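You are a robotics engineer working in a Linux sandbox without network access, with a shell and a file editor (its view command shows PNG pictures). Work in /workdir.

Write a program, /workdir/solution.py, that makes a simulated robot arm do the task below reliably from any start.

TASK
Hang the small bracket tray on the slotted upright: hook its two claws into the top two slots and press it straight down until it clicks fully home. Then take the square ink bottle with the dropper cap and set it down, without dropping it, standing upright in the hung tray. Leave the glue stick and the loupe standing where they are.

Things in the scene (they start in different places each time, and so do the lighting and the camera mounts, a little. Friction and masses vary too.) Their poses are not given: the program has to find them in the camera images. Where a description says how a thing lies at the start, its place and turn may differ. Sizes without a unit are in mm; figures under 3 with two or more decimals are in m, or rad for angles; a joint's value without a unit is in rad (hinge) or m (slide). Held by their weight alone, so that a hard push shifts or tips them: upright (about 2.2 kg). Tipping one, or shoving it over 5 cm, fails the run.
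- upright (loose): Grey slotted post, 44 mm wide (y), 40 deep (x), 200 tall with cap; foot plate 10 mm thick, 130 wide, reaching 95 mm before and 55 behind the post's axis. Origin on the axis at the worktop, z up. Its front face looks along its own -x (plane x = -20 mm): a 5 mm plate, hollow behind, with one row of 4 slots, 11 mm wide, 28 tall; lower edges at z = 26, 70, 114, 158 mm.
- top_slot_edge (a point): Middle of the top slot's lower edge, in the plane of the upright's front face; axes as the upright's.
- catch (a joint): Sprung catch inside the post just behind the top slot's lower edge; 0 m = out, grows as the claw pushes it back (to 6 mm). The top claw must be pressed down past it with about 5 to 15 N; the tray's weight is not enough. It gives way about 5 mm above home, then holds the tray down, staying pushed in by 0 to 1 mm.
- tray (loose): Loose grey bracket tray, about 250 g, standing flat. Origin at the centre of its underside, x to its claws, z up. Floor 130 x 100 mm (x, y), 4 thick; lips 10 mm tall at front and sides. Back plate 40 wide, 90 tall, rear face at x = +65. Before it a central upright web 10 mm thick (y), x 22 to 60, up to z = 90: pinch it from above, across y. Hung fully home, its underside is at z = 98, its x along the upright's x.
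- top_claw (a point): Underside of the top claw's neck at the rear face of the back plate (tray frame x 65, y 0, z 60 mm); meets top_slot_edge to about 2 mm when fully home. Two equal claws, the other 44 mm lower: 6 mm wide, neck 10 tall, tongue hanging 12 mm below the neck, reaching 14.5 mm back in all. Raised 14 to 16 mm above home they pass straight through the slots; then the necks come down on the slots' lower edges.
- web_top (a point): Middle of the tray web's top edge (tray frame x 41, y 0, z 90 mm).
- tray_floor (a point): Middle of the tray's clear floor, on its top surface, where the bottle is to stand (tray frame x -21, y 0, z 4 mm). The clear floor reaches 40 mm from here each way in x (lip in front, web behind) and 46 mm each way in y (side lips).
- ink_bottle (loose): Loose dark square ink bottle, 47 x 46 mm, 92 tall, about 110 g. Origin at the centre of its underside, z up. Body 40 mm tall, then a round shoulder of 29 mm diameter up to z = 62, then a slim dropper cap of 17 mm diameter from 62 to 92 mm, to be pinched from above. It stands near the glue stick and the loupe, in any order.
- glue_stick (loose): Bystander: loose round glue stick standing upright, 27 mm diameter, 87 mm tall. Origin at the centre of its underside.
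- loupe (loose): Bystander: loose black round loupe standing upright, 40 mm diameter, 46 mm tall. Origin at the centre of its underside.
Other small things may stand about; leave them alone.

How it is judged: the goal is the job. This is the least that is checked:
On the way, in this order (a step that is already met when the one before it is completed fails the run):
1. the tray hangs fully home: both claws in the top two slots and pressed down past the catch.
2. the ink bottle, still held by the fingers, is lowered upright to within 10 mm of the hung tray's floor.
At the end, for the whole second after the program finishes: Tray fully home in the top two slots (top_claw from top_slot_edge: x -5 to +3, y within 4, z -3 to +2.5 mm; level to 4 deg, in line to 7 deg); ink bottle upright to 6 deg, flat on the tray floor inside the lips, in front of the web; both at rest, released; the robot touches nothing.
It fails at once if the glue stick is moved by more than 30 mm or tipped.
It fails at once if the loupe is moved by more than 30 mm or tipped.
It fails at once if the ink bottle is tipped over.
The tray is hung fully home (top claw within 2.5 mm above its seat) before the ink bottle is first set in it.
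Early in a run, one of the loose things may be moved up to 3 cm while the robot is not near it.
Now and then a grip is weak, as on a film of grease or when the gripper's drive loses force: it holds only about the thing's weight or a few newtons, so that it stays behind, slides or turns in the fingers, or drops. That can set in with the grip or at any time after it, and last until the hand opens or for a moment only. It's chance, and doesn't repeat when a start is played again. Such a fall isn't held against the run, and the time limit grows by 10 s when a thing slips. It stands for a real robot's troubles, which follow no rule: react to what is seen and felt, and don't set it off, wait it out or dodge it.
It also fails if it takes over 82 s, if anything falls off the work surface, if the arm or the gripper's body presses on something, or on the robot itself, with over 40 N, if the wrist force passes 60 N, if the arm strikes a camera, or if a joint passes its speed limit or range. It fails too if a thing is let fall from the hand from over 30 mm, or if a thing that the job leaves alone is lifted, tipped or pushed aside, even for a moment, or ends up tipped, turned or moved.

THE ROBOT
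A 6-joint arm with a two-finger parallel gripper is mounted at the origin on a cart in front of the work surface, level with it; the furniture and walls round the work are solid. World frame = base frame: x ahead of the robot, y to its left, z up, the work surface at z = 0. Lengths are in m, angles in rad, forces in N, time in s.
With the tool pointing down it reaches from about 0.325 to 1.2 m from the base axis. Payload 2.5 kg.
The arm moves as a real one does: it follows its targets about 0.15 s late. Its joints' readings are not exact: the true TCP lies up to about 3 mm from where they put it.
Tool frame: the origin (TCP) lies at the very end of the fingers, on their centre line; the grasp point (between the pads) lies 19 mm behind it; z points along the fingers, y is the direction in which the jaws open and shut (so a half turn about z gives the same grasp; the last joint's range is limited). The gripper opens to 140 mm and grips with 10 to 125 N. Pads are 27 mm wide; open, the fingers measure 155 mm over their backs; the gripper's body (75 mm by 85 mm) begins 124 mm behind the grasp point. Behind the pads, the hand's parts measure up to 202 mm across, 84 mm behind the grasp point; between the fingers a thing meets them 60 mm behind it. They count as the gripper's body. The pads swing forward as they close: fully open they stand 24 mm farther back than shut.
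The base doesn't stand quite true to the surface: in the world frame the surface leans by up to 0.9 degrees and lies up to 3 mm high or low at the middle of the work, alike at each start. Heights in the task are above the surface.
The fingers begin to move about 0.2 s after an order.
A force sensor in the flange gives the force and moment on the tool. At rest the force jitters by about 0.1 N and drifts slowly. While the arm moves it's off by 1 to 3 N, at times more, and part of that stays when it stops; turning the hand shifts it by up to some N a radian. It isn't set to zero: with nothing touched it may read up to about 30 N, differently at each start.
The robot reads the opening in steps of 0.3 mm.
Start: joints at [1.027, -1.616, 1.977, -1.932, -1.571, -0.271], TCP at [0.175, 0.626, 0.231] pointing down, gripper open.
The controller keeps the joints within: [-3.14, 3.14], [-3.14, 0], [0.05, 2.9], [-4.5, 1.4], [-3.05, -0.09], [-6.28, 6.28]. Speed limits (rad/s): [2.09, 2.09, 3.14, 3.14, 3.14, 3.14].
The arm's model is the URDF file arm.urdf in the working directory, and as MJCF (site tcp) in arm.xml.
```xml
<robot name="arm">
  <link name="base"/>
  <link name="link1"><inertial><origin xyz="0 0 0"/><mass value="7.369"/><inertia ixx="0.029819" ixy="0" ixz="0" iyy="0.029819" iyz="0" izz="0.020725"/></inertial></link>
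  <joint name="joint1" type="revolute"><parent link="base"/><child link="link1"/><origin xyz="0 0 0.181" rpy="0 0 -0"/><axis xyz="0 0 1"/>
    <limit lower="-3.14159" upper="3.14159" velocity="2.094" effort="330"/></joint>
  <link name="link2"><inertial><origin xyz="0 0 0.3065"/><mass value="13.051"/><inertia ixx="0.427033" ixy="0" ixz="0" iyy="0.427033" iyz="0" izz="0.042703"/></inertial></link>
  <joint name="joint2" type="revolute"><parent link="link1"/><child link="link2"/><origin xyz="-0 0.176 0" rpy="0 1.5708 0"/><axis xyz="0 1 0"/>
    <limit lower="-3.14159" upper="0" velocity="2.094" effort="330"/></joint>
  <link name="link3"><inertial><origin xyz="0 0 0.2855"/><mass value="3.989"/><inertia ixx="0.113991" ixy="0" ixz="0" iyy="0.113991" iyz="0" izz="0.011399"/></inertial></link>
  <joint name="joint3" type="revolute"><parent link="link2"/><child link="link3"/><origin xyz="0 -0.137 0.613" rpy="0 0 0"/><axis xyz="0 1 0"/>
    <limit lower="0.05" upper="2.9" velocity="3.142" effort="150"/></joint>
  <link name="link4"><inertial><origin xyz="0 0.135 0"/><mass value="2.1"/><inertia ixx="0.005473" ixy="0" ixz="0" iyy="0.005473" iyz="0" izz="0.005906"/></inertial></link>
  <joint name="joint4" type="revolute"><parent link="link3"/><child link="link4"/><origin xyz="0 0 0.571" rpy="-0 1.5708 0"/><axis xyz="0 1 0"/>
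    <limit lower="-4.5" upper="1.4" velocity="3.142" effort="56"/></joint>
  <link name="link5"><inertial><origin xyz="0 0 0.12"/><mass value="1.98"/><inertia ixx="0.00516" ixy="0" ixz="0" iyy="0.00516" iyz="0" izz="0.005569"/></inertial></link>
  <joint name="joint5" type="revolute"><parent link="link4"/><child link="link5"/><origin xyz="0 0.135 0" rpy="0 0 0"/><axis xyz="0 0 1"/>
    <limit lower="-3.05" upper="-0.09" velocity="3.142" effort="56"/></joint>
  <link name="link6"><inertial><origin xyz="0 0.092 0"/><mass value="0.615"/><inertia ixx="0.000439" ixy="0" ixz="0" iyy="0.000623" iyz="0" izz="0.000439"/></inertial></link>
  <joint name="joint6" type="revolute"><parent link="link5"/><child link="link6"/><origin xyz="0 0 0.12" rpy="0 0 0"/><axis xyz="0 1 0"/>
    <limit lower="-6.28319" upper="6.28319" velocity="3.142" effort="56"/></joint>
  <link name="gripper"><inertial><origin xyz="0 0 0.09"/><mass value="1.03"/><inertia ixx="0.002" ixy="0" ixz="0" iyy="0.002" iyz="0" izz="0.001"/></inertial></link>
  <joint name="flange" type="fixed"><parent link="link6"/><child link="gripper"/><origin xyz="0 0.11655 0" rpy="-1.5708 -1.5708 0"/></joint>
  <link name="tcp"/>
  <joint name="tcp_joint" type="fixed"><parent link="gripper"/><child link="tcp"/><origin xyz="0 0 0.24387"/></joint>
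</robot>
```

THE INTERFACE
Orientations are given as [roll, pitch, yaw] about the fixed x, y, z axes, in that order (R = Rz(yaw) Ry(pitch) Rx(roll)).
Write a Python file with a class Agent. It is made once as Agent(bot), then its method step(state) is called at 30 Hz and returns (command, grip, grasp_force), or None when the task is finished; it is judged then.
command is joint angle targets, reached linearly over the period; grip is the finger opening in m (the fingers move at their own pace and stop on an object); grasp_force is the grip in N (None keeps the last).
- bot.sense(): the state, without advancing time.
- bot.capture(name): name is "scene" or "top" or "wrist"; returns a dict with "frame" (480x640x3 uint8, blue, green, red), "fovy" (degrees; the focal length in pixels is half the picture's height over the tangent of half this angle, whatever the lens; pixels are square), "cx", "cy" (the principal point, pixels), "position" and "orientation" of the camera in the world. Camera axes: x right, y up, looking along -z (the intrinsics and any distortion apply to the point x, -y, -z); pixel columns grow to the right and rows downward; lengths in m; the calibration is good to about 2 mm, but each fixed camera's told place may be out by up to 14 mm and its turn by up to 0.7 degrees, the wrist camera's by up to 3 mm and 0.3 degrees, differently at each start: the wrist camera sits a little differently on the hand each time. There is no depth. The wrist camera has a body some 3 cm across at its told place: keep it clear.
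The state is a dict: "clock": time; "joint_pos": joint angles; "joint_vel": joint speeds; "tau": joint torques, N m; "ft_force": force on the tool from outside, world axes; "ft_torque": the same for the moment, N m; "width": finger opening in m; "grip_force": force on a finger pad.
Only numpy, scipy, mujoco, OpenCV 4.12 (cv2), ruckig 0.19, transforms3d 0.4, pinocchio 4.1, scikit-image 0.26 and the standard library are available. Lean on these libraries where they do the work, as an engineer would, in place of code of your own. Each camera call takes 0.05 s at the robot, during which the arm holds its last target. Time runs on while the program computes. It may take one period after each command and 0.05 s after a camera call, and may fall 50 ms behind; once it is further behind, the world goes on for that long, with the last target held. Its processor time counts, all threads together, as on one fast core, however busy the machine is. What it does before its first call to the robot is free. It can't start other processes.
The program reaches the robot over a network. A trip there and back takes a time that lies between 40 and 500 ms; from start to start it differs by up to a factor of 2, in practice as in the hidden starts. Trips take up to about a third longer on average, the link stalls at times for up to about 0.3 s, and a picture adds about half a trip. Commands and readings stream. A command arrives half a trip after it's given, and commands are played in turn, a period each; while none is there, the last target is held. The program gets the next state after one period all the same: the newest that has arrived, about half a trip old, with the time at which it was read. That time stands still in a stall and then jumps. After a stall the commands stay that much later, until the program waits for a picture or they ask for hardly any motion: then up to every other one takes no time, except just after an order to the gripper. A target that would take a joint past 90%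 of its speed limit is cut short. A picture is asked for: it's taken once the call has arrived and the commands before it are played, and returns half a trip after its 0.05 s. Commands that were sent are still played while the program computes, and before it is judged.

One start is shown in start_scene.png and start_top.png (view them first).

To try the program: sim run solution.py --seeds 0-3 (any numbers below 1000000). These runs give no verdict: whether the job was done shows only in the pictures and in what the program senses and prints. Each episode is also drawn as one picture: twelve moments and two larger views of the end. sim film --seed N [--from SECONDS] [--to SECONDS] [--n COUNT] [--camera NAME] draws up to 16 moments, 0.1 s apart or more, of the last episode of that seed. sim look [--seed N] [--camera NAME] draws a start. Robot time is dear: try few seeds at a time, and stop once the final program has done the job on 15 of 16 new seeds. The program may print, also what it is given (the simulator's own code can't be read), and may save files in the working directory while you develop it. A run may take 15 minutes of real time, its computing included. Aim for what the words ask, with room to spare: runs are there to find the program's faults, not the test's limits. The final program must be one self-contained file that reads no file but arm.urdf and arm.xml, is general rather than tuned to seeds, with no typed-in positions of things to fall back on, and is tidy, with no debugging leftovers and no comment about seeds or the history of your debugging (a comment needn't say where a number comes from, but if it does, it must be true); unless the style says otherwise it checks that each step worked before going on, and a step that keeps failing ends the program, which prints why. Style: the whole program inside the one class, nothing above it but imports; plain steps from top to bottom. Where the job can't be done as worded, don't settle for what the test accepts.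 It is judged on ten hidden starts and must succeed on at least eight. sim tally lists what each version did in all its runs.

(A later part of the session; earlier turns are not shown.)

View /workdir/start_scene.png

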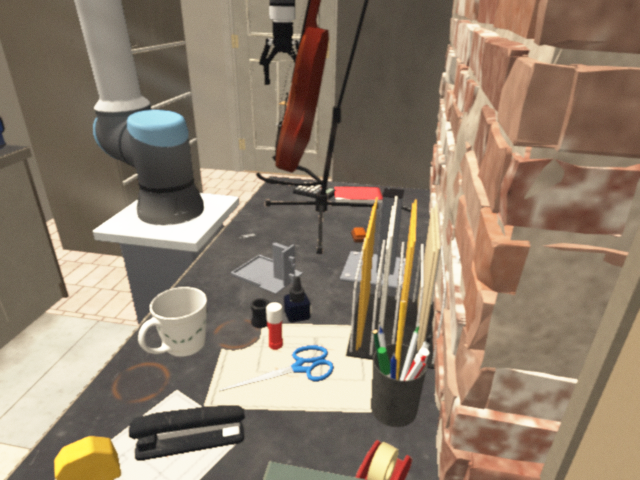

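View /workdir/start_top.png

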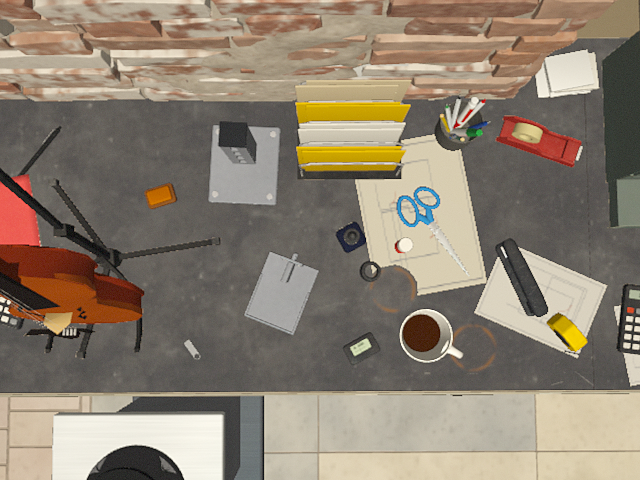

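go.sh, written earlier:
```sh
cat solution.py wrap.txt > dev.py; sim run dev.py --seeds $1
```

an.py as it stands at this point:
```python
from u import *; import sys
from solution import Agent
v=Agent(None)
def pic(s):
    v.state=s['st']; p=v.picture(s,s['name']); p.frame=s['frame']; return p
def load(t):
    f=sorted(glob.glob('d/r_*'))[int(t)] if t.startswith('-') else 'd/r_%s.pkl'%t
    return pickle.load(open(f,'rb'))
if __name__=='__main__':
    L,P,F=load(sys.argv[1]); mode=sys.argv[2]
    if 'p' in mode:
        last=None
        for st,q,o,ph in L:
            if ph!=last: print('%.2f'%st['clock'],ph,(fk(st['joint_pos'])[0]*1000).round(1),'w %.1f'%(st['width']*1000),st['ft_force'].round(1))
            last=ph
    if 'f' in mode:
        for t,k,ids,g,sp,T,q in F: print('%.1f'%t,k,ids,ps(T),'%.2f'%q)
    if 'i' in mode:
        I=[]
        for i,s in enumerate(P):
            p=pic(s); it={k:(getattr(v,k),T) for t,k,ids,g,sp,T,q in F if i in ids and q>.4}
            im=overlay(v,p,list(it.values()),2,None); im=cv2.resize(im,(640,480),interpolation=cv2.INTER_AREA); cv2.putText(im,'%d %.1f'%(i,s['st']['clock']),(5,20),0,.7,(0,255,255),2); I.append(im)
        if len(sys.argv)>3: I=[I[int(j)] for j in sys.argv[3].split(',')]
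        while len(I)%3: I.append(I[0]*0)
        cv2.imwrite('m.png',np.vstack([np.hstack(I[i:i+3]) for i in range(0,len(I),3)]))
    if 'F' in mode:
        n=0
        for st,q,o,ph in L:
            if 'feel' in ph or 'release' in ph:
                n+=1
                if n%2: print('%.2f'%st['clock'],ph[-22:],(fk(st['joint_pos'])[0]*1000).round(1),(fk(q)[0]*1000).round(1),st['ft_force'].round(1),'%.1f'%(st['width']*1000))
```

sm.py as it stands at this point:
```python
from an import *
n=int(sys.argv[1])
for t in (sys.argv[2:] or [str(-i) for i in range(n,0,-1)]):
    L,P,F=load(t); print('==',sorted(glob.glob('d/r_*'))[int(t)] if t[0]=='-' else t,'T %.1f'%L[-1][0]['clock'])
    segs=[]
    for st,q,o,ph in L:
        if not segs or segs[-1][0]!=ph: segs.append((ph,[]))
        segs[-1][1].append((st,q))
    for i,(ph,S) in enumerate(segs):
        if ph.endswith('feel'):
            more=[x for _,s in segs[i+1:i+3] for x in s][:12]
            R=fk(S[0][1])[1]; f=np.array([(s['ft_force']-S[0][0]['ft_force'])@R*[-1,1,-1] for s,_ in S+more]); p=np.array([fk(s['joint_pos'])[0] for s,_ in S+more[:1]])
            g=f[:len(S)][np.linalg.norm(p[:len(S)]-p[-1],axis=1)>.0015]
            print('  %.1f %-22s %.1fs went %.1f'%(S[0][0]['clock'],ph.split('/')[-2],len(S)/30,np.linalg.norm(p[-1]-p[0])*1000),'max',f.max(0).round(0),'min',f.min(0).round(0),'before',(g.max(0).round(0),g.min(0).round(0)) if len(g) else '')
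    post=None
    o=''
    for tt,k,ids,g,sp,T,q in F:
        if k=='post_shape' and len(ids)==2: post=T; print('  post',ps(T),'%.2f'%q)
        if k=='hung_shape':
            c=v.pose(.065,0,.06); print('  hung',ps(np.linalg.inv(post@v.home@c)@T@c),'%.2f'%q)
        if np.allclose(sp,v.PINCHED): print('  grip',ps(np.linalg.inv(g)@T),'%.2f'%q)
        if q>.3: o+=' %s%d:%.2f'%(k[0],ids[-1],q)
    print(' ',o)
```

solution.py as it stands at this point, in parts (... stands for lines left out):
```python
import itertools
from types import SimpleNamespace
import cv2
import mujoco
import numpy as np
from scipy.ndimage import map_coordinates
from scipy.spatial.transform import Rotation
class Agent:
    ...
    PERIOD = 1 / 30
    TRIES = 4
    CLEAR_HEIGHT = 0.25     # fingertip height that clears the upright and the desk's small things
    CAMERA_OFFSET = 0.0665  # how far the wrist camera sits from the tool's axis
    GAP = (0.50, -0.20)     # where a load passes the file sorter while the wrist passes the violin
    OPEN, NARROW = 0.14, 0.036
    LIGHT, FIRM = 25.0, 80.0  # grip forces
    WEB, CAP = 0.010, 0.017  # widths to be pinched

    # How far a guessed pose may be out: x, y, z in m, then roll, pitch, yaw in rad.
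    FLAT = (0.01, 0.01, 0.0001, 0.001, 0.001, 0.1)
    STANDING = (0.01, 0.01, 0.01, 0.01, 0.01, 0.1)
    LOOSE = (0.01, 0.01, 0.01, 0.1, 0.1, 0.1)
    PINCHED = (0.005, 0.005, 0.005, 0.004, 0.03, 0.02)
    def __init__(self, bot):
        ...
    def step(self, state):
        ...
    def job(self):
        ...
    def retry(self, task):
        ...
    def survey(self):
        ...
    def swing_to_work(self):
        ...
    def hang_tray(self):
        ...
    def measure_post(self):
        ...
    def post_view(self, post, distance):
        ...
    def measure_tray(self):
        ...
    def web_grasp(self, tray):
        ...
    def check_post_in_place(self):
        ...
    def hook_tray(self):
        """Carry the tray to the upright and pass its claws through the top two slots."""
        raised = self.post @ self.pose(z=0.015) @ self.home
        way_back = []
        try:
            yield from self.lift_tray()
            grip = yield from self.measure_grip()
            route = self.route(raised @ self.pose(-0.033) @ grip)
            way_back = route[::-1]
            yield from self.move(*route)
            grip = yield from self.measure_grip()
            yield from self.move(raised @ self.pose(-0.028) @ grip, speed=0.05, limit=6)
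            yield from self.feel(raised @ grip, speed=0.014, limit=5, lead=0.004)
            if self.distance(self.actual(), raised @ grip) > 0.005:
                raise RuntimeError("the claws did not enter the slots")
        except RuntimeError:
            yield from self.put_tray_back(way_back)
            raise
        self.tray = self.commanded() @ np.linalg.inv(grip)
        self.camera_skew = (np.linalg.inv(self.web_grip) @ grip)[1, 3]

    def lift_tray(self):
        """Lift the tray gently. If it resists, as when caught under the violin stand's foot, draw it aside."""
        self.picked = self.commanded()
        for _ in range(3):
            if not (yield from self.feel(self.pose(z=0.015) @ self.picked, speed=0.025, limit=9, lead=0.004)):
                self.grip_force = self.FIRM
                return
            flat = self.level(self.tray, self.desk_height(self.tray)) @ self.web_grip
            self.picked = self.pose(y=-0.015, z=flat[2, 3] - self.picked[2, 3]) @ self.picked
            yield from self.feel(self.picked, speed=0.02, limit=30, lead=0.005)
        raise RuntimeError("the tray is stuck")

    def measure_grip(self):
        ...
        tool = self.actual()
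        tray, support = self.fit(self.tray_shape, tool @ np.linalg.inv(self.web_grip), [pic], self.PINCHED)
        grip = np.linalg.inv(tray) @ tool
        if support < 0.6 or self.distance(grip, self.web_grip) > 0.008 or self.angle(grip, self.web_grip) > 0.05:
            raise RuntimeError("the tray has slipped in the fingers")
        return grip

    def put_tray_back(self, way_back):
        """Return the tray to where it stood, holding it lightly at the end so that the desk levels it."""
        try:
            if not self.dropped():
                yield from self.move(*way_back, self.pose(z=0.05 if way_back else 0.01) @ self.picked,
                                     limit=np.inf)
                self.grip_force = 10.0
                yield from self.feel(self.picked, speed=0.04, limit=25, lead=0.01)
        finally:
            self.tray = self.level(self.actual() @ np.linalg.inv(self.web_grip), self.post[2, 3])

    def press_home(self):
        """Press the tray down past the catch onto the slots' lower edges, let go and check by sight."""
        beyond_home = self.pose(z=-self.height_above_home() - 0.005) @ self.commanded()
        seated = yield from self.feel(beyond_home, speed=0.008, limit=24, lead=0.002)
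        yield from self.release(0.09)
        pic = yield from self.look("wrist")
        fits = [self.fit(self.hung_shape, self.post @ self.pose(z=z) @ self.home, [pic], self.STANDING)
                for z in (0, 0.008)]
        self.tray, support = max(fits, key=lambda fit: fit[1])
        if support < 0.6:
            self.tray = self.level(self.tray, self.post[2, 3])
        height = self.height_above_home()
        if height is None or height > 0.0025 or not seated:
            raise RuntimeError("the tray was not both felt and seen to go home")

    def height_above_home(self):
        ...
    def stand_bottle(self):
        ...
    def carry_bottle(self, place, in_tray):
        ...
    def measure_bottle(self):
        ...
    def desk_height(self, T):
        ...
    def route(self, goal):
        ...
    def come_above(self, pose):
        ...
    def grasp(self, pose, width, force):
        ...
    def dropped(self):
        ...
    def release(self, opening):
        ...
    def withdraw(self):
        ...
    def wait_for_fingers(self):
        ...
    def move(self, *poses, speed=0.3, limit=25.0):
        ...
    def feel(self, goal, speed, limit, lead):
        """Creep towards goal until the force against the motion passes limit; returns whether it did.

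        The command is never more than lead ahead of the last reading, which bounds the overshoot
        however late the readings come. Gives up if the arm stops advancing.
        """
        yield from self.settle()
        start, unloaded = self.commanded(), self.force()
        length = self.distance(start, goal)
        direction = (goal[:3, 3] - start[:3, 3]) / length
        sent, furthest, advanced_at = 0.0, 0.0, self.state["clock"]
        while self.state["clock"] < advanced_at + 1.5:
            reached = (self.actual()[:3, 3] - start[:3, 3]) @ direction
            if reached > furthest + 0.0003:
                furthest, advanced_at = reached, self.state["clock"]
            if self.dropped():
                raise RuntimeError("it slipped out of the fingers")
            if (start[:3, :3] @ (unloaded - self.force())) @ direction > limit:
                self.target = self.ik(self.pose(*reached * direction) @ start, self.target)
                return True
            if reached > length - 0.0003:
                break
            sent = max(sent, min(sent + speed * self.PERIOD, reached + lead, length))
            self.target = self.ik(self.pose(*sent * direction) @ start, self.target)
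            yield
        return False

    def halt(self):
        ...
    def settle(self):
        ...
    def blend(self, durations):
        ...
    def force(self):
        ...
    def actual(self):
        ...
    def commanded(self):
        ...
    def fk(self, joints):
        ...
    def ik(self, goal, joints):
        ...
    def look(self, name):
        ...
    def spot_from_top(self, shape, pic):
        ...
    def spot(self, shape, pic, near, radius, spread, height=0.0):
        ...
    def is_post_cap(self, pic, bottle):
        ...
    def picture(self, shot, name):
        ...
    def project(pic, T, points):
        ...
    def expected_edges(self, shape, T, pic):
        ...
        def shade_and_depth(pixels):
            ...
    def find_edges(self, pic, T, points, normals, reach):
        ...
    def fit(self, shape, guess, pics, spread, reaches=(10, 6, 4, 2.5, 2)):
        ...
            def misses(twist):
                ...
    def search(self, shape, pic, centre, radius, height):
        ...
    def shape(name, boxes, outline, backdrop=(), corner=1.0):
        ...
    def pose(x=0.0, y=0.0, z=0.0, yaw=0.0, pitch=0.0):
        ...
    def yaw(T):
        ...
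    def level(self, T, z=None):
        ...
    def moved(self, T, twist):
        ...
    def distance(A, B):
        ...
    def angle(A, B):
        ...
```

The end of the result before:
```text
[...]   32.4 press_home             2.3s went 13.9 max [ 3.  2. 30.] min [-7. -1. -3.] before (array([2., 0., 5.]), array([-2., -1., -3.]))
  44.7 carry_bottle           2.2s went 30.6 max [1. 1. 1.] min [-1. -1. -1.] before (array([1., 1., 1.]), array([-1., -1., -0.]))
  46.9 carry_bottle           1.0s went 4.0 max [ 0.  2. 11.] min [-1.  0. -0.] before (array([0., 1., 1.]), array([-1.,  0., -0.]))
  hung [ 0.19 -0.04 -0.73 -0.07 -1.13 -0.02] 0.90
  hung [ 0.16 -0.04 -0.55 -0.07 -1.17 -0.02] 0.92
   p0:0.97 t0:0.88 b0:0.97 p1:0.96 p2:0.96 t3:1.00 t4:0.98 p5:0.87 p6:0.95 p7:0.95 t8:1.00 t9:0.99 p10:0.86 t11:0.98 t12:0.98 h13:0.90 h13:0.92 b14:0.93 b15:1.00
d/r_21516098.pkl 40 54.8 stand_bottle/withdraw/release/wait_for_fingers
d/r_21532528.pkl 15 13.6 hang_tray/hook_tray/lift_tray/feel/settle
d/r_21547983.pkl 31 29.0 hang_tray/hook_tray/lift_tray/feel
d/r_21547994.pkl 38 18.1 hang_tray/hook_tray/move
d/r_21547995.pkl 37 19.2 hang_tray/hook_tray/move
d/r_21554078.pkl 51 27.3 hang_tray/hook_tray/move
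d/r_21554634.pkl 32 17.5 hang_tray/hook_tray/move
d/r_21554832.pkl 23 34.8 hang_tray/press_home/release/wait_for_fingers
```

```bash
cd /workdir; sim film --seed 14 --from 15.6 --to 17.2 --n 9 --camera scene; sim film --seed 14 --from 22 --to 30.9 --n 16 --camera wrist; ls -t pics | head -2
```

View /workdir/pics/film_29_14.png

View /workdir/pics/part_5_14.png

```text
picture: /workdir/pics/part_4_14.png
picture: /workdir/pics/part_5_14.png
part_5_14.png
part_4_14.png
```

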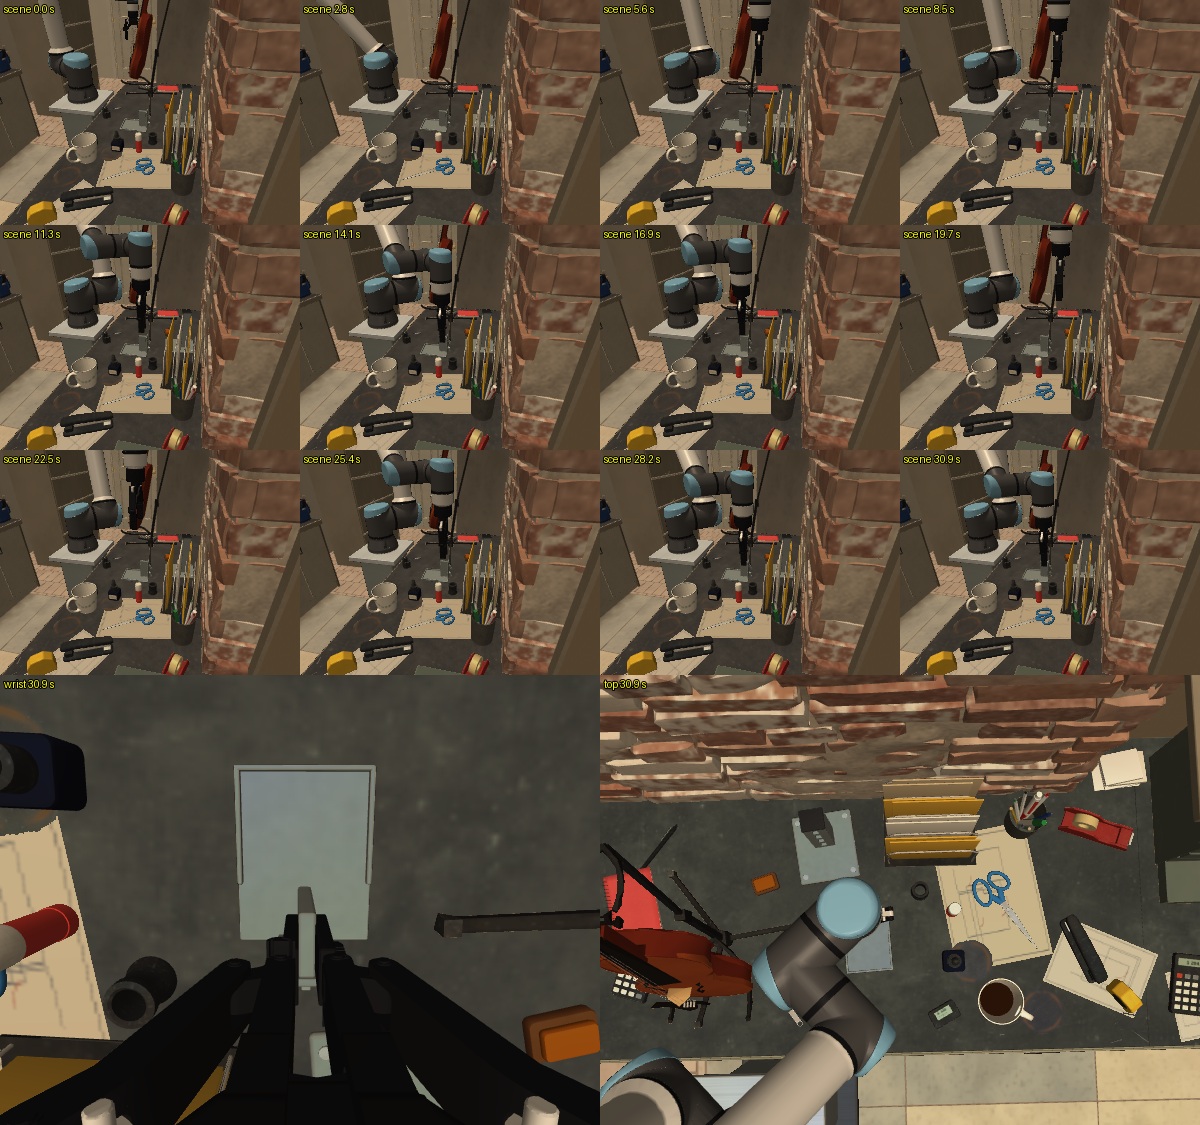

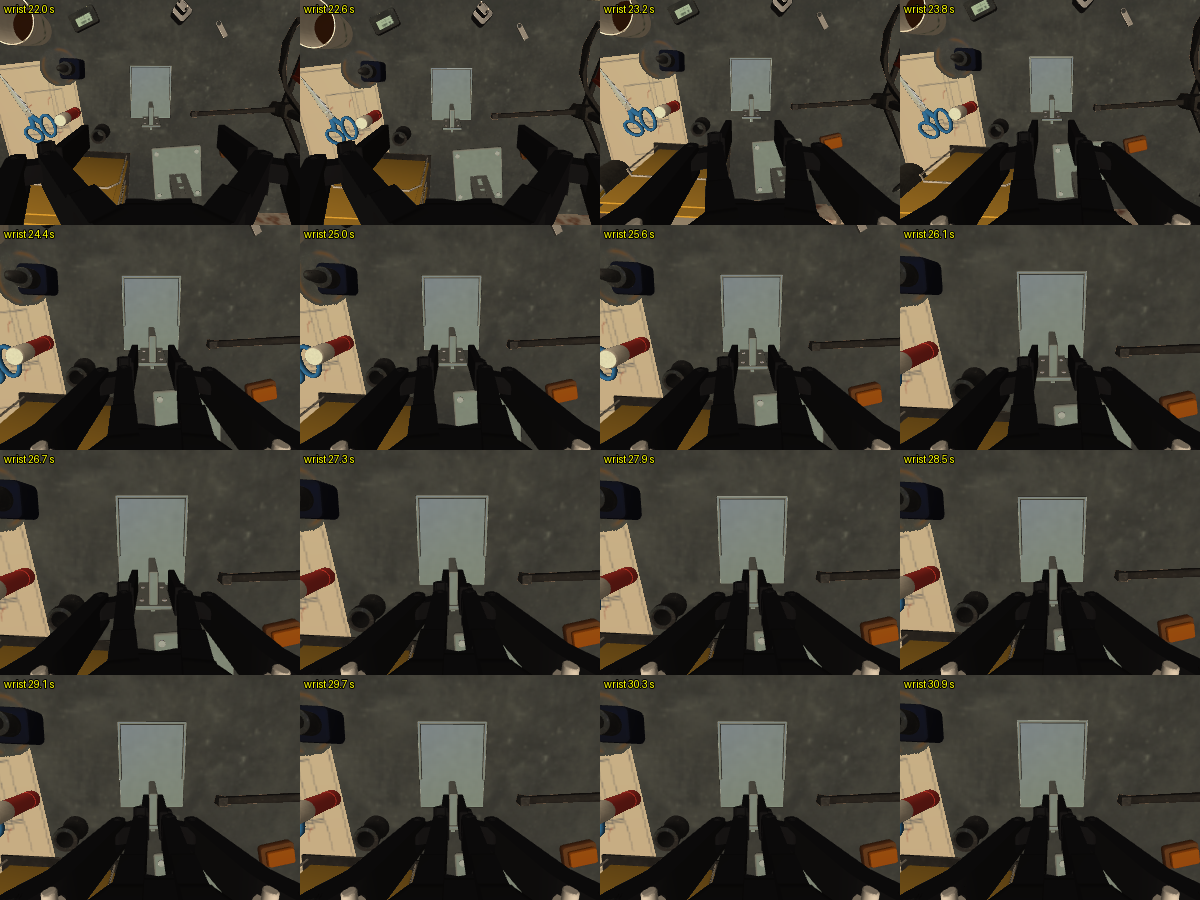

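```bash
cd /workdir; python3 - <<'E'
s=open('solution.py').read()
def R(a,b,n=1):
    global s
    assert s.count(a)>=1,a
    s=s.replace(a,b)
a=s.index("    def put_tray_back"); b=s.index("    def press_home")
s=s[:a]+'''    def put_tray_back(self, way_back):
        """Return the tray to where it stood, holding it lightly at the end so that the desk levels it."""
        try:
            if way_back and not self.dropped():
                yield from self.move(*way_back, self.pose(z=0.055) @ self.picked, limit=np.inf)
            if not self.dropped():
                self.grip_force = 10.0
                yield from self.feel(self.pose(z=-0.002) @ self.picked, speed=0.025, limit=8, lead=0.004)
        finally:
            self.tray = self.level(self.actual() @ np.linalg.inv(self.web_grip), self.post[2, 3])

'''+s[b:]
R('''limit=9, lead=0.004)):
                self.grip_force = self.FIRM
''','''limit=12, lead=0.0035)):
''')
R('''            grip = yield from self.measure_grip()
            route =''','''            grip = yield from self.measure_grip()
            self.grip_force = self.FIRM
            route =''')
R('''            flat = self.level(self.tray, self.desk_height(self.tray)) @ self.web_grip
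            self.picked = self.pose(y=-0.015, z=flat[2, 3] - self.picked[2, 3]) @ self.picked
            yield from self.feel(self.picked, speed=0.02, limit=30, lead=0.005)
''','''            self.picked = self.pose(y=-0.012, z=-0.002) @ self.picked
            yield from self.feel(self.picked, speed=0.01, limit=30, lead=0.004)
''')
R('''            if (start[:3, :3] @ (unloaded - self.force())) @ direction > limit:
''','''            push = start[:3, :3] @ (unloaded - self.force())
            if push @ direction > limit or np.linalg.norm(push) > self.MOST_FORCE:
''')
R("    WEB, CAP =","    MOST_FORCE = 32.0       # a felt move ends at this force, whatever its direction\n    WEB, CAP =")
open('solution.py','w').write(s)
s=open('wrap.txt').read()
a=s.index("        if r is None or"); b=s.index("        if r is None: print")
s=s[:a]+"        s.dump()\n"+s[b:]
s=s[:s.index("    def dump")]+'''    def dump(s):
        with open('d/r_%s.pkl'%s.tag,'ab') as f: pickle.dump((s.L[s.n[0]:],s.P[s.n[1]:],s.F[s.n[2]:]),f)
        s.n=len(s.L),len(s.P),len(s.F)
'''
s=s.replace("s.ph=None","s.n=(0,0,0); print('tag',s.tag)").replace("        if r is None: print('tag',s.tag)\n","").replace("time.time()*100%1e8","time.time()*1000%1e9")
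open('wrap.txt','w').write(s)
s=open('an.py').read().replace("    return pickle.load(open(f,'rb'))","""    f=open(f,'rb'); o=[],[],[]
    while f.peek(1):
        for a,b in zip(o,pickle.load(f)): a+=b
    return o""").replace("sorted(glob.glob('d/r_*'))[int(t)]","sorted(glob.glob('d/r_*'))[int(t)]").replace("'%.1f'%(st['width']*1000))\n","'%.1f'%(st['width']*1000),'%.0f'%st['grip_force'])\n")
open('an.py','w').write(s)
E
mkdir -p old; mv d/r_* old/; sh go.sh 9; sh go.sh 14; python3 sm.py 2; python3 an.py -2 F | grep -e lift -e put_| awk 'NR%2' | head -90
```

```text
seed 9: ran (46.5 s, 0.44 s of it while the program computed)
  peaks (forces smoothed over 0.04 s; joint_speed as a share of its limit): {'wrist_N': 53.18, 'joint_speed': 0.77}
  printed:
    tag 215720961
    Done: the tray hangs home and the ink bottle stands in it.
seed 9 drawn, picture: /workdir/pics/film_30_9.png
1 run
seed 14: ran (41.34 s, 0.33 s of it while the program computed)
  peaks (forces smoothed over 0.04 s; joint_speed as a share of its limit): {'wrist_N': 30.72, 'joint_speed': 0.77}
  printed:
    tag 215792110
    Done: the tray hangs home and the ink bottle stands in it.
seed 14 drawn, picture: /workdir/pics/film_31_14.png
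1 run
== d/r_215720961.pkl T 45.1
  13.2 lift_tray              0.3s went 1.1 max [10.  5.  0.] min [ -0.  -0. -28.] before 
  15.0 lift_tray              3.0s went 10.1 max [ 6. 29.  8.] min [-0.  0. -6.] before (array([ 6., 17.,  0.]), array([-0.,  0., -6.]))
  19.5 lift_tray              0.2s went 0.3 max [ 9. 15. 40.] min [-16.  -7. -27.] before 
  20.2 lift_tray              1.4s went 12.0 max [1. 4. 8.] min [-1. -2. -1.] before (array([1., 4., 8.]), array([-0., -2., -1.]))
  21.7 lift_tray              1.4s went 14.5 max [2. 0. 0.] min [-0. -4. -9.] before (array([2., 0., 0.]), array([-0., -4., -9.]))
  26.0 hook_tray              2.2s went 27.2 max [1. 1. 2.] min [-8. -1. -1.] before (array([1., 1., 1.]), array([-1., -0., -1.]))
  28.6 press_home             2.2s went 14.5 max [ 1.  5. 30.] min [-14.  -1.  -2.] before (array([1., 0., 7.]), array([-5., -1., -1.]))
  39.5 carry_bottle           1.9s went 30.6 max [1. 0. 1.] min [-1. -2. -1.] before (array([1., 0., 1.]), array([-1., -2., -1.]))
  41.4 carry_bottle           1.1s went 4.8 max [ 1.  2. 13.] min [-1. -1. -0.] before (array([1., 0., 0.]), array([-0., -1., -0.]))
  post [ 651.28 -173.09   -3.77   -0.46    0.14    6.23] 0.93
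  grip [ 2.96  1.21 -1.28 -0.08 -1.75  0.08] 0.96
  grip [ 2.83  1.19 -1.74 -0.   -1.63  0.03] 0.95
  hung [-1.88 -0.36  0.08 -0.06 -1.19 -0.63] 0.96
  hung [-1.89 -0.36  0.17 -0.06 -1.2  -0.63] 0.96
   p0:0.94 t0:0.91 b0:1.00 p1:0.95 p2:0.93 t3:0.72 t4:0.99 p5:0.88 t6:0.96 t7:0.95 h8:0.96 h8:0.96 b9:1.00 b10:1.00
== d/r_215792110.pkl T 39.9
  13.9 lift_tray              1.6s went 14.6 max [ 1.  0. -0.] min [-1. -2. -8.] before (array([ 1.,  0., -0.]), array([-1., -2., -7.]))
  18.6 hook_tray              2.3s went 26.4 max [0. 1. 3.] min [-8. -1. -1.] before (array([0., 1., 1.]), array([-1., -0., -0.]))
  21.2 press_home             2.7s went 14.8 max [ 4.  6. 31.] min [-13.  -1.  -0.] before (array([3., 1., 6.]), array([-1., -1., -0.]))
  34.6 carry_bottle           2.6s went 32.5 max [ 1.  3. 13.] min [-1. -0. -1.] before (array([1., 1., 1.]), array([-1., -0., -1.]))
  post [ 660.23 -166.87   -4.62   -0.67    0.21    8.32] 0.95
  grip [ 0.03  0.22 -0.4  -0.06  0.04 -0.01] 0.98
  grip [ 0.02  0.2  -0.22 -0.07 -0.03 -0.02] 0.98
  hung [-1.13  0.02 -0.96 -0.12 -1.2  -0.09] 0.90
  hung [-1.15  0.02 -0.89 -0.13 -1.22 -0.09] 0.91
   p0:0.99 t0:0.98 b0:1.00 p1:0.95 p2:0.95 t3:1.00 t4:0.99 p5:0.98 t6:0.98 t7:0.98 h8:0.90 h8:0.91 b9:1.00 b10:1.00
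13.21 ok_tray/lift_tray/feel [ 463.2 -196.6   61.8] [ 463.3 -196.4   62.8] [-10.2  -3.4 -16.6] 11.2 25
13.33 ok_tray/lift_tray/feel [ 463.2 -196.6   61.8] [ 463.3 -196.4   65.3] [-10.1  -3.4 -17. ] 11.2 25
13.47 /lift_tray/feel/settle [ 462.7 -195.8   62.5] [ 463.3 -196.4   62.5] [ -7.3   2.1 -33.4] 11.2 30
13.61 /lift_tray/feel/settle [ 462.1 -194.9   63.3] [ 463.3 -196.4   62.5] [ -3.6   3.3 -45.4] 11.6 37
13.74 /lift_tray/feel/settle [ 462.6 -195.9   62.5] [ 463.3 -196.4   62.5] [ -8.   -2.6 -25.8] 11.2 30
13.87 /lift_tray/feel/settle [ 462.9 -196.3   62.2] [ 463.3 -196.4   62.5] [ -9.   -2.3 -21.9] 11.2 28
14.01 /lift_tray/feel/settle [ 463.  -196.3   62.2] [ 463.3 -196.4   62.5] [ -9.3  -2.5 -21.7] 11.2 27
14.14 /lift_tray/feel/settle [ 463.  -196.4   62.2] [ 463.3 -196.4   62.5] [ -9.5  -2.4 -21.2] 11.2 27
14.27 /lift_tray/feel/settle [ 463.  -196.4   62.2] [ 463.3 -196.4   62.5] [ -9.5  -2.3 -21.4] 11.2 27
14.41 /lift_tray/feel/settle [ 463.  -196.4   62.1] [ 463.3 -196.4   62.5] [ -9.3  -2.6 -21.5] 11.2 27
14.54 /lift_tray/feel/settle [ 463.  -196.3   62.2] [ 463.3 -196.4   62.5] [ -9.3  -2.6 -21.8] 11.2 27
14.68 /lift_tray/feel/settle [ 463.  -196.4   62.1] [ 463.3 -196.4   62.5] [ -9.7  -2.5 -21.5] 11.2 27
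14.81 /lift_tray/feel/settle [ 463.  -196.3   62.1] [ 463.3 -196.4   62.5] [ -9.4  -2.5 -21.1] 11.2 27
14.94 /lift_tray/feel/settle [ 463.  -196.4   62.2] [ 463.3 -196.4   62.5] [ -9.2  -2.7 -21.4] 11.2 27
15.07 ok_tray/lift_tray/feel [ 463.  -196.3   62.2] [ 463.3 -197.7   62.3] [ -9.3  -2.6 -21.4] 11.2 27
15.21 ok_tray/lift_tray/feel [ 463.  -196.6   62.1] [ 463.3 -199.    62. ] [ -9.   -1.5 -21.4] 11.2 26
15.34 ok_tray/lift_tray/feel [ 462.9 -197.4   61.7] [ 463.3 -200.3   61.7] [ -8.9   1.1 -23. ] 11.2 24
15.47 ok_tray/lift_tray/feel [ 462.8 -198.3   61.3] [ 463.3 -201.6   61.4] [ -8.1   2.8 -23.8] 10.9 23
15.61 ok_tray/lift_tray/feel [ 462.7 -199.4   60.8] [ 463.3 -202.9   61.2] [ -7.8   4.8 -23.6] 10.6 23
15.73 ok_tray/lift_tray/feel [ 462.6 -200.4   60.4] [ 463.3 -204.3   60.9] [ -6.8   7.3 -26.3] 10.3 23
15.88 ok_tray/lift_tray/feel [ 462.5 -201.5   59.9] [ 463.3 -205.6   60.6] [ -6.3   9.1 -27.2] 10.0 24
16.01 ok_tray/lift_tray/feel [ 462.4 -202.6   59.5] [ 463.3 -206.9   60.3] [ -7.7   9.2 -27.4] 9.7 24
16.14 ok_tray/lift_tray/feel [ 462.3 -203.6   59.1] [ 463.3 -207.9   60.1] [ -7.   14.2 -27.4] 9.4 24
16.27 ok_tray/lift_tray/feel [ 462.3 -204.6   58.7] [ 463.3 -208.4   60. ] [ -8.1  17.2 -24.9] 9.4 24
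16.41 ok_tray/lift_tray/feel [ 462.2 -205.3   58.4] [ 463.3 -208.4   60. ] [-11.1  22.4 -18.3] 9.4 24
16.54 ok_tray/lift_tray/feel [ 462.1 -205.6   58.3] [ 463.3 -208.4   60. ] [-12.   25.1 -14.3] 9.4 24
16.68 ok_tray/lift_tray/feel [ 462.1 -205.6   58.3] [ 463.3 -208.4   60. ] [-12.9  25.7 -14.5] 9.4 24
16.81 ok_tray/lift_tray/feel [ 462.1 -205.6   58.3] [ 463.3 -208.4   60. ] [-12.8  25.8 -14.4] 9.4 24
16.94 ok_tray/lift_tray/feel [ 462.1 -205.6   58.3] [ 463.3 -208.4   60. ] [-12.5  25.5 -14.3] 9.4 24
17.07 ok_tray/lift_tray/feel [ 462.1 -205.6   58.3] [ 463.3 -208.4   60. ] [-12.7  25.6 -14.4] 9.4 24
17.21 ok_tray/lift_tray/feel [ 462.1 -205.6   58.3] [ 463.3 -208.4   60. ] [-12.6  25.7 -14.4] 9.4 24
17.34 ok_tray/lift_tray/feel [ 462.1 -205.6   58.3] [ 463.3 -208.4   60. ] [-12.6  25.6 -14.4] 9.4 24
17.48 ok_tray/lift_tray/feel [ 462.1 -205.6   58.3] [ 463.3 -208.4   60. ] [-12.8  25.3 -14.4] 9.4 24
17.61 ok_tray/lift_tray/feel [ 462.1 -205.6   58.3] [ 463.3 -208.4   60. ] [-12.2  25.5 -14.2] 9.4 24
17.73 ok_tray/lift_tray/feel [ 462.1 -205.6   58.3] [ 463.3 -208.4   60. ] [-12.5  25.7 -14.2] 9.4 24
17.87 ok_tray/lift_tray/feel [ 462.1 -205.6   58.3] [ 463.3 -208.4   60. ] [-12.9  25.6 -14.2] 9.4 24
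18.01 /lift_tray/feel/settle [ 462.1 -205.6   58.3] [ 463.3 -208.4   60. ] [-12.7  25.5 -14.3] 9.4 24
18.14 /lift_tray/feel/settle [ 462.1 -205.6   58.3] [ 463.3 -208.4   60. ] [-12.8  25.5 -14.2] 9.4 24
18.27 /lift_tray/feel/settle [ 462.1 -205.6   58.3] [ 463.3 -208.4   60. ] [-12.5  25.5 -14.4] 9.4 24
18.41 /lift_tray/feel/settle [ 462.1 -205.6   58.3] [ 463.3 -208.4   60. ] [-12.5  25.8 -14.5] 9.4 24
18.54 /lift_tray/feel/settle [ 462.1 -205.6   58.3] [ 463.3 -208.4   60. ] [-12.5  25.7 -14. ] 9.4 24
18.68 /lift_tray/feel/settle [ 462.1 -205.6   58.3] [ 463.3 -208.4   60. ] [-12.5  25.6 -14.1] 9.4 24
18.80 /lift_tray/feel/settle [ 462.1 -205.6   58.3] [ 463.3 -208.4   60. ] [-12.5  25.5 -14.1] 9.4 24
18.94 /lift_tray/feel/settle [ 462.1 -205.6   58.3] [ 463.3 -208.4   60. ] [-12.6  25.9 -14. ] 9.4 24
19.07 /lift_tray/feel/settle [ 462.1 -205.6   58.3] [ 463.3 -208.4   60. ] [-12.2  25.6 -14.1] 9.4 24
19.21 /lift_tray/feel/settle [ 462.1 -205.6   58.3] [ 463.3 -208.4   60. ] [-12.5  25.8 -14.1] 9.4 24
19.34 /lift_tray/feel/settle [ 462.1 -205.6   58.3] [ 463.3 -208.4   60. ] [-12.5  25.8 -13.9] 9.4 24
19.48 ok_tray/lift_tray/feel [ 462.1 -205.6   58.3] [ 463.3 -208.4   60.8] [-12.5  25.8 -14.1] 9.4 24
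19.61 ok_tray/lift_tray/feel [ 462.1 -205.6   58.3] [ 463.3 -208.4   61.8] [-12.5  25.7 -14.3] 9.4 24
19.73 /lift_tray/feel/settle [ 461.8 -205.2   58.7] [ 463.3 -208.4   58.5] [ -5.6  21.6 -37.8] 9.4 25
19.87 /lift_tray/feel/settle [ 461.8 -205.3   58.4] [ 463.3 -208.4   58.5] [ -9.3  20.9 -21.5] 9.4 25
20.01 /lift_tray/feel/settle [ 462.3 -206.    58. ] [ 463.3 -208.4   58.5] [-28.3  37.3  25.4] 9.4 29
20.14 /lift_tray/feel/settle [ 462.5 -206.2   58. ] [ 463.3 -208.4   58.5] [-28.6  36.8  25.9] 9.4 29
20.27 ok_tray/lift_tray/feel [ 463.2 -208.4   58.5] [ 463.3 -209.1   58.4] [-11.8  -1.  -12.4] 9.1 24
20.41 ok_tray/lift_tray/feel [ 463.3 -208.7   58.5] [ 463.3 -210.4   58.4] [-11.2  -0.9 -12.4] 9.1 24
20.54 ok_tray/lift_tray/feel [ 463.3 -209.3   58.4] [ 463.3 -211.8   58.3] [-11.8   1.4  -9.8] 9.1 25
20.67 ok_tray/lift_tray/feel [ 463.3 -210.4   58.4] [ 463.3 -213.1   58.3] [-11.3   2.2  -8.5] 9.1 25
20.81 ok_tray/lift_tray/feel [ 463.3 -211.8   58.4] [ 463.3 -214.4   58.2] [-11.7   2.2  -8.1] 9.1 25
20.94 ok_tray/lift_tray/feel [ 463.4 -213.1   58.4] [ 463.3 -215.8   58.2] [-11.6   2.3  -7.4] 9.1 25
21.07 ok_tray/lift_tray/feel [ 463.4 -214.5   58.3] [ 463.3 -217.1   58.1] [-11.8   2.9  -7.2] 9.1 25
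21.20 ok_tray/lift_tray/feel [ 463.4 -215.7   58.3] [ 463.3 -218.4   58.1] [-12.    3.3  -7. ] 9.1 25
21.34 ok_tray/lift_tray/feel [ 463.5 -217.2   58.3] [ 463.3 -219.8   58. ] [-12.3   3.   -5. ] 9.1 25
21.47 ok_tray/lift_tray/feel [ 463.5 -218.4   58.3] [ 463.3 -220.4   58. ] [-12.4   4.2  -4.5] 9.1 25
21.61 ok_tray/lift_tray/feel [ 463.5 -219.9   58.3] [ 463.3 -220.4   58. ] [-12.    3.9  -4.2] 9.1 25
21.74 ok_tray/lift_tray/feel [ 463.6 -220.4   58.3] [ 463.3 -220.4   59.7] [-12.5   3.9  -4.1] 9.1 25
21.88 ok_tray/lift_tray/feel [ 463.5 -220.5   58.3] [ 463.3 -220.4   61.8] [-10.7   2.6  -9.1] 9.1 25
22.01 ok_tray/lift_tray/feel [ 463.1 -220.3   59.8] [ 463.3 -220.4   63.3] [-11.6   1.9 -11.6] 9.1 25
22.14 ok_tray/lift_tray/feel [ 463.2 -220.3   61.5] [ 463.3 -220.4   65. ] [-11.6   1.7 -12. ] 9.1 25
22.27 ok_tray/lift_tray/feel [ 463.1 -220.3   63.1] [ 463.3 -220.4   66.6] [-12.2   1.3 -12. ] 9.1 25
22.41 ok_tray/lift_tray/feel [ 463.2 -220.3   64.9] [ 463.3 -220.4   68.4] [-11.8   2.  -12. ] 9.1 25
22.54 ok_tray/lift_tray/feel [ 463.1 -220.3   66.6] [ 463.3 -220.4   70.1] [-11.3   1.3 -11.8] 9.1 25
22.68 ok_tray/lift_tray/feel [ 463.2 -220.3   68.3] [ 463.3 -220.4   71.8] [-11.2   1.1 -11.9] 9.1 25
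22.81 ok_tray/lift_tray/feel [ 463.2 -220.3   70. ] [ 463.3 -220.4   73. ] [-12.4   0.9 -11.5] 9.1 25
22.94 ok_tray/lift_tray/feel [ 463.1 -220.3   71.6] [ 463.3 -220.4   73. ] [-12.4   1.7 -12.4] 9.1 25
23.07 ok_tray/lift_tray/feel [ 463.2 -220.4   72.6] [ 463.3 -220.4   73. ] [-12.2   1.1 -12. ] 9.1 25
```

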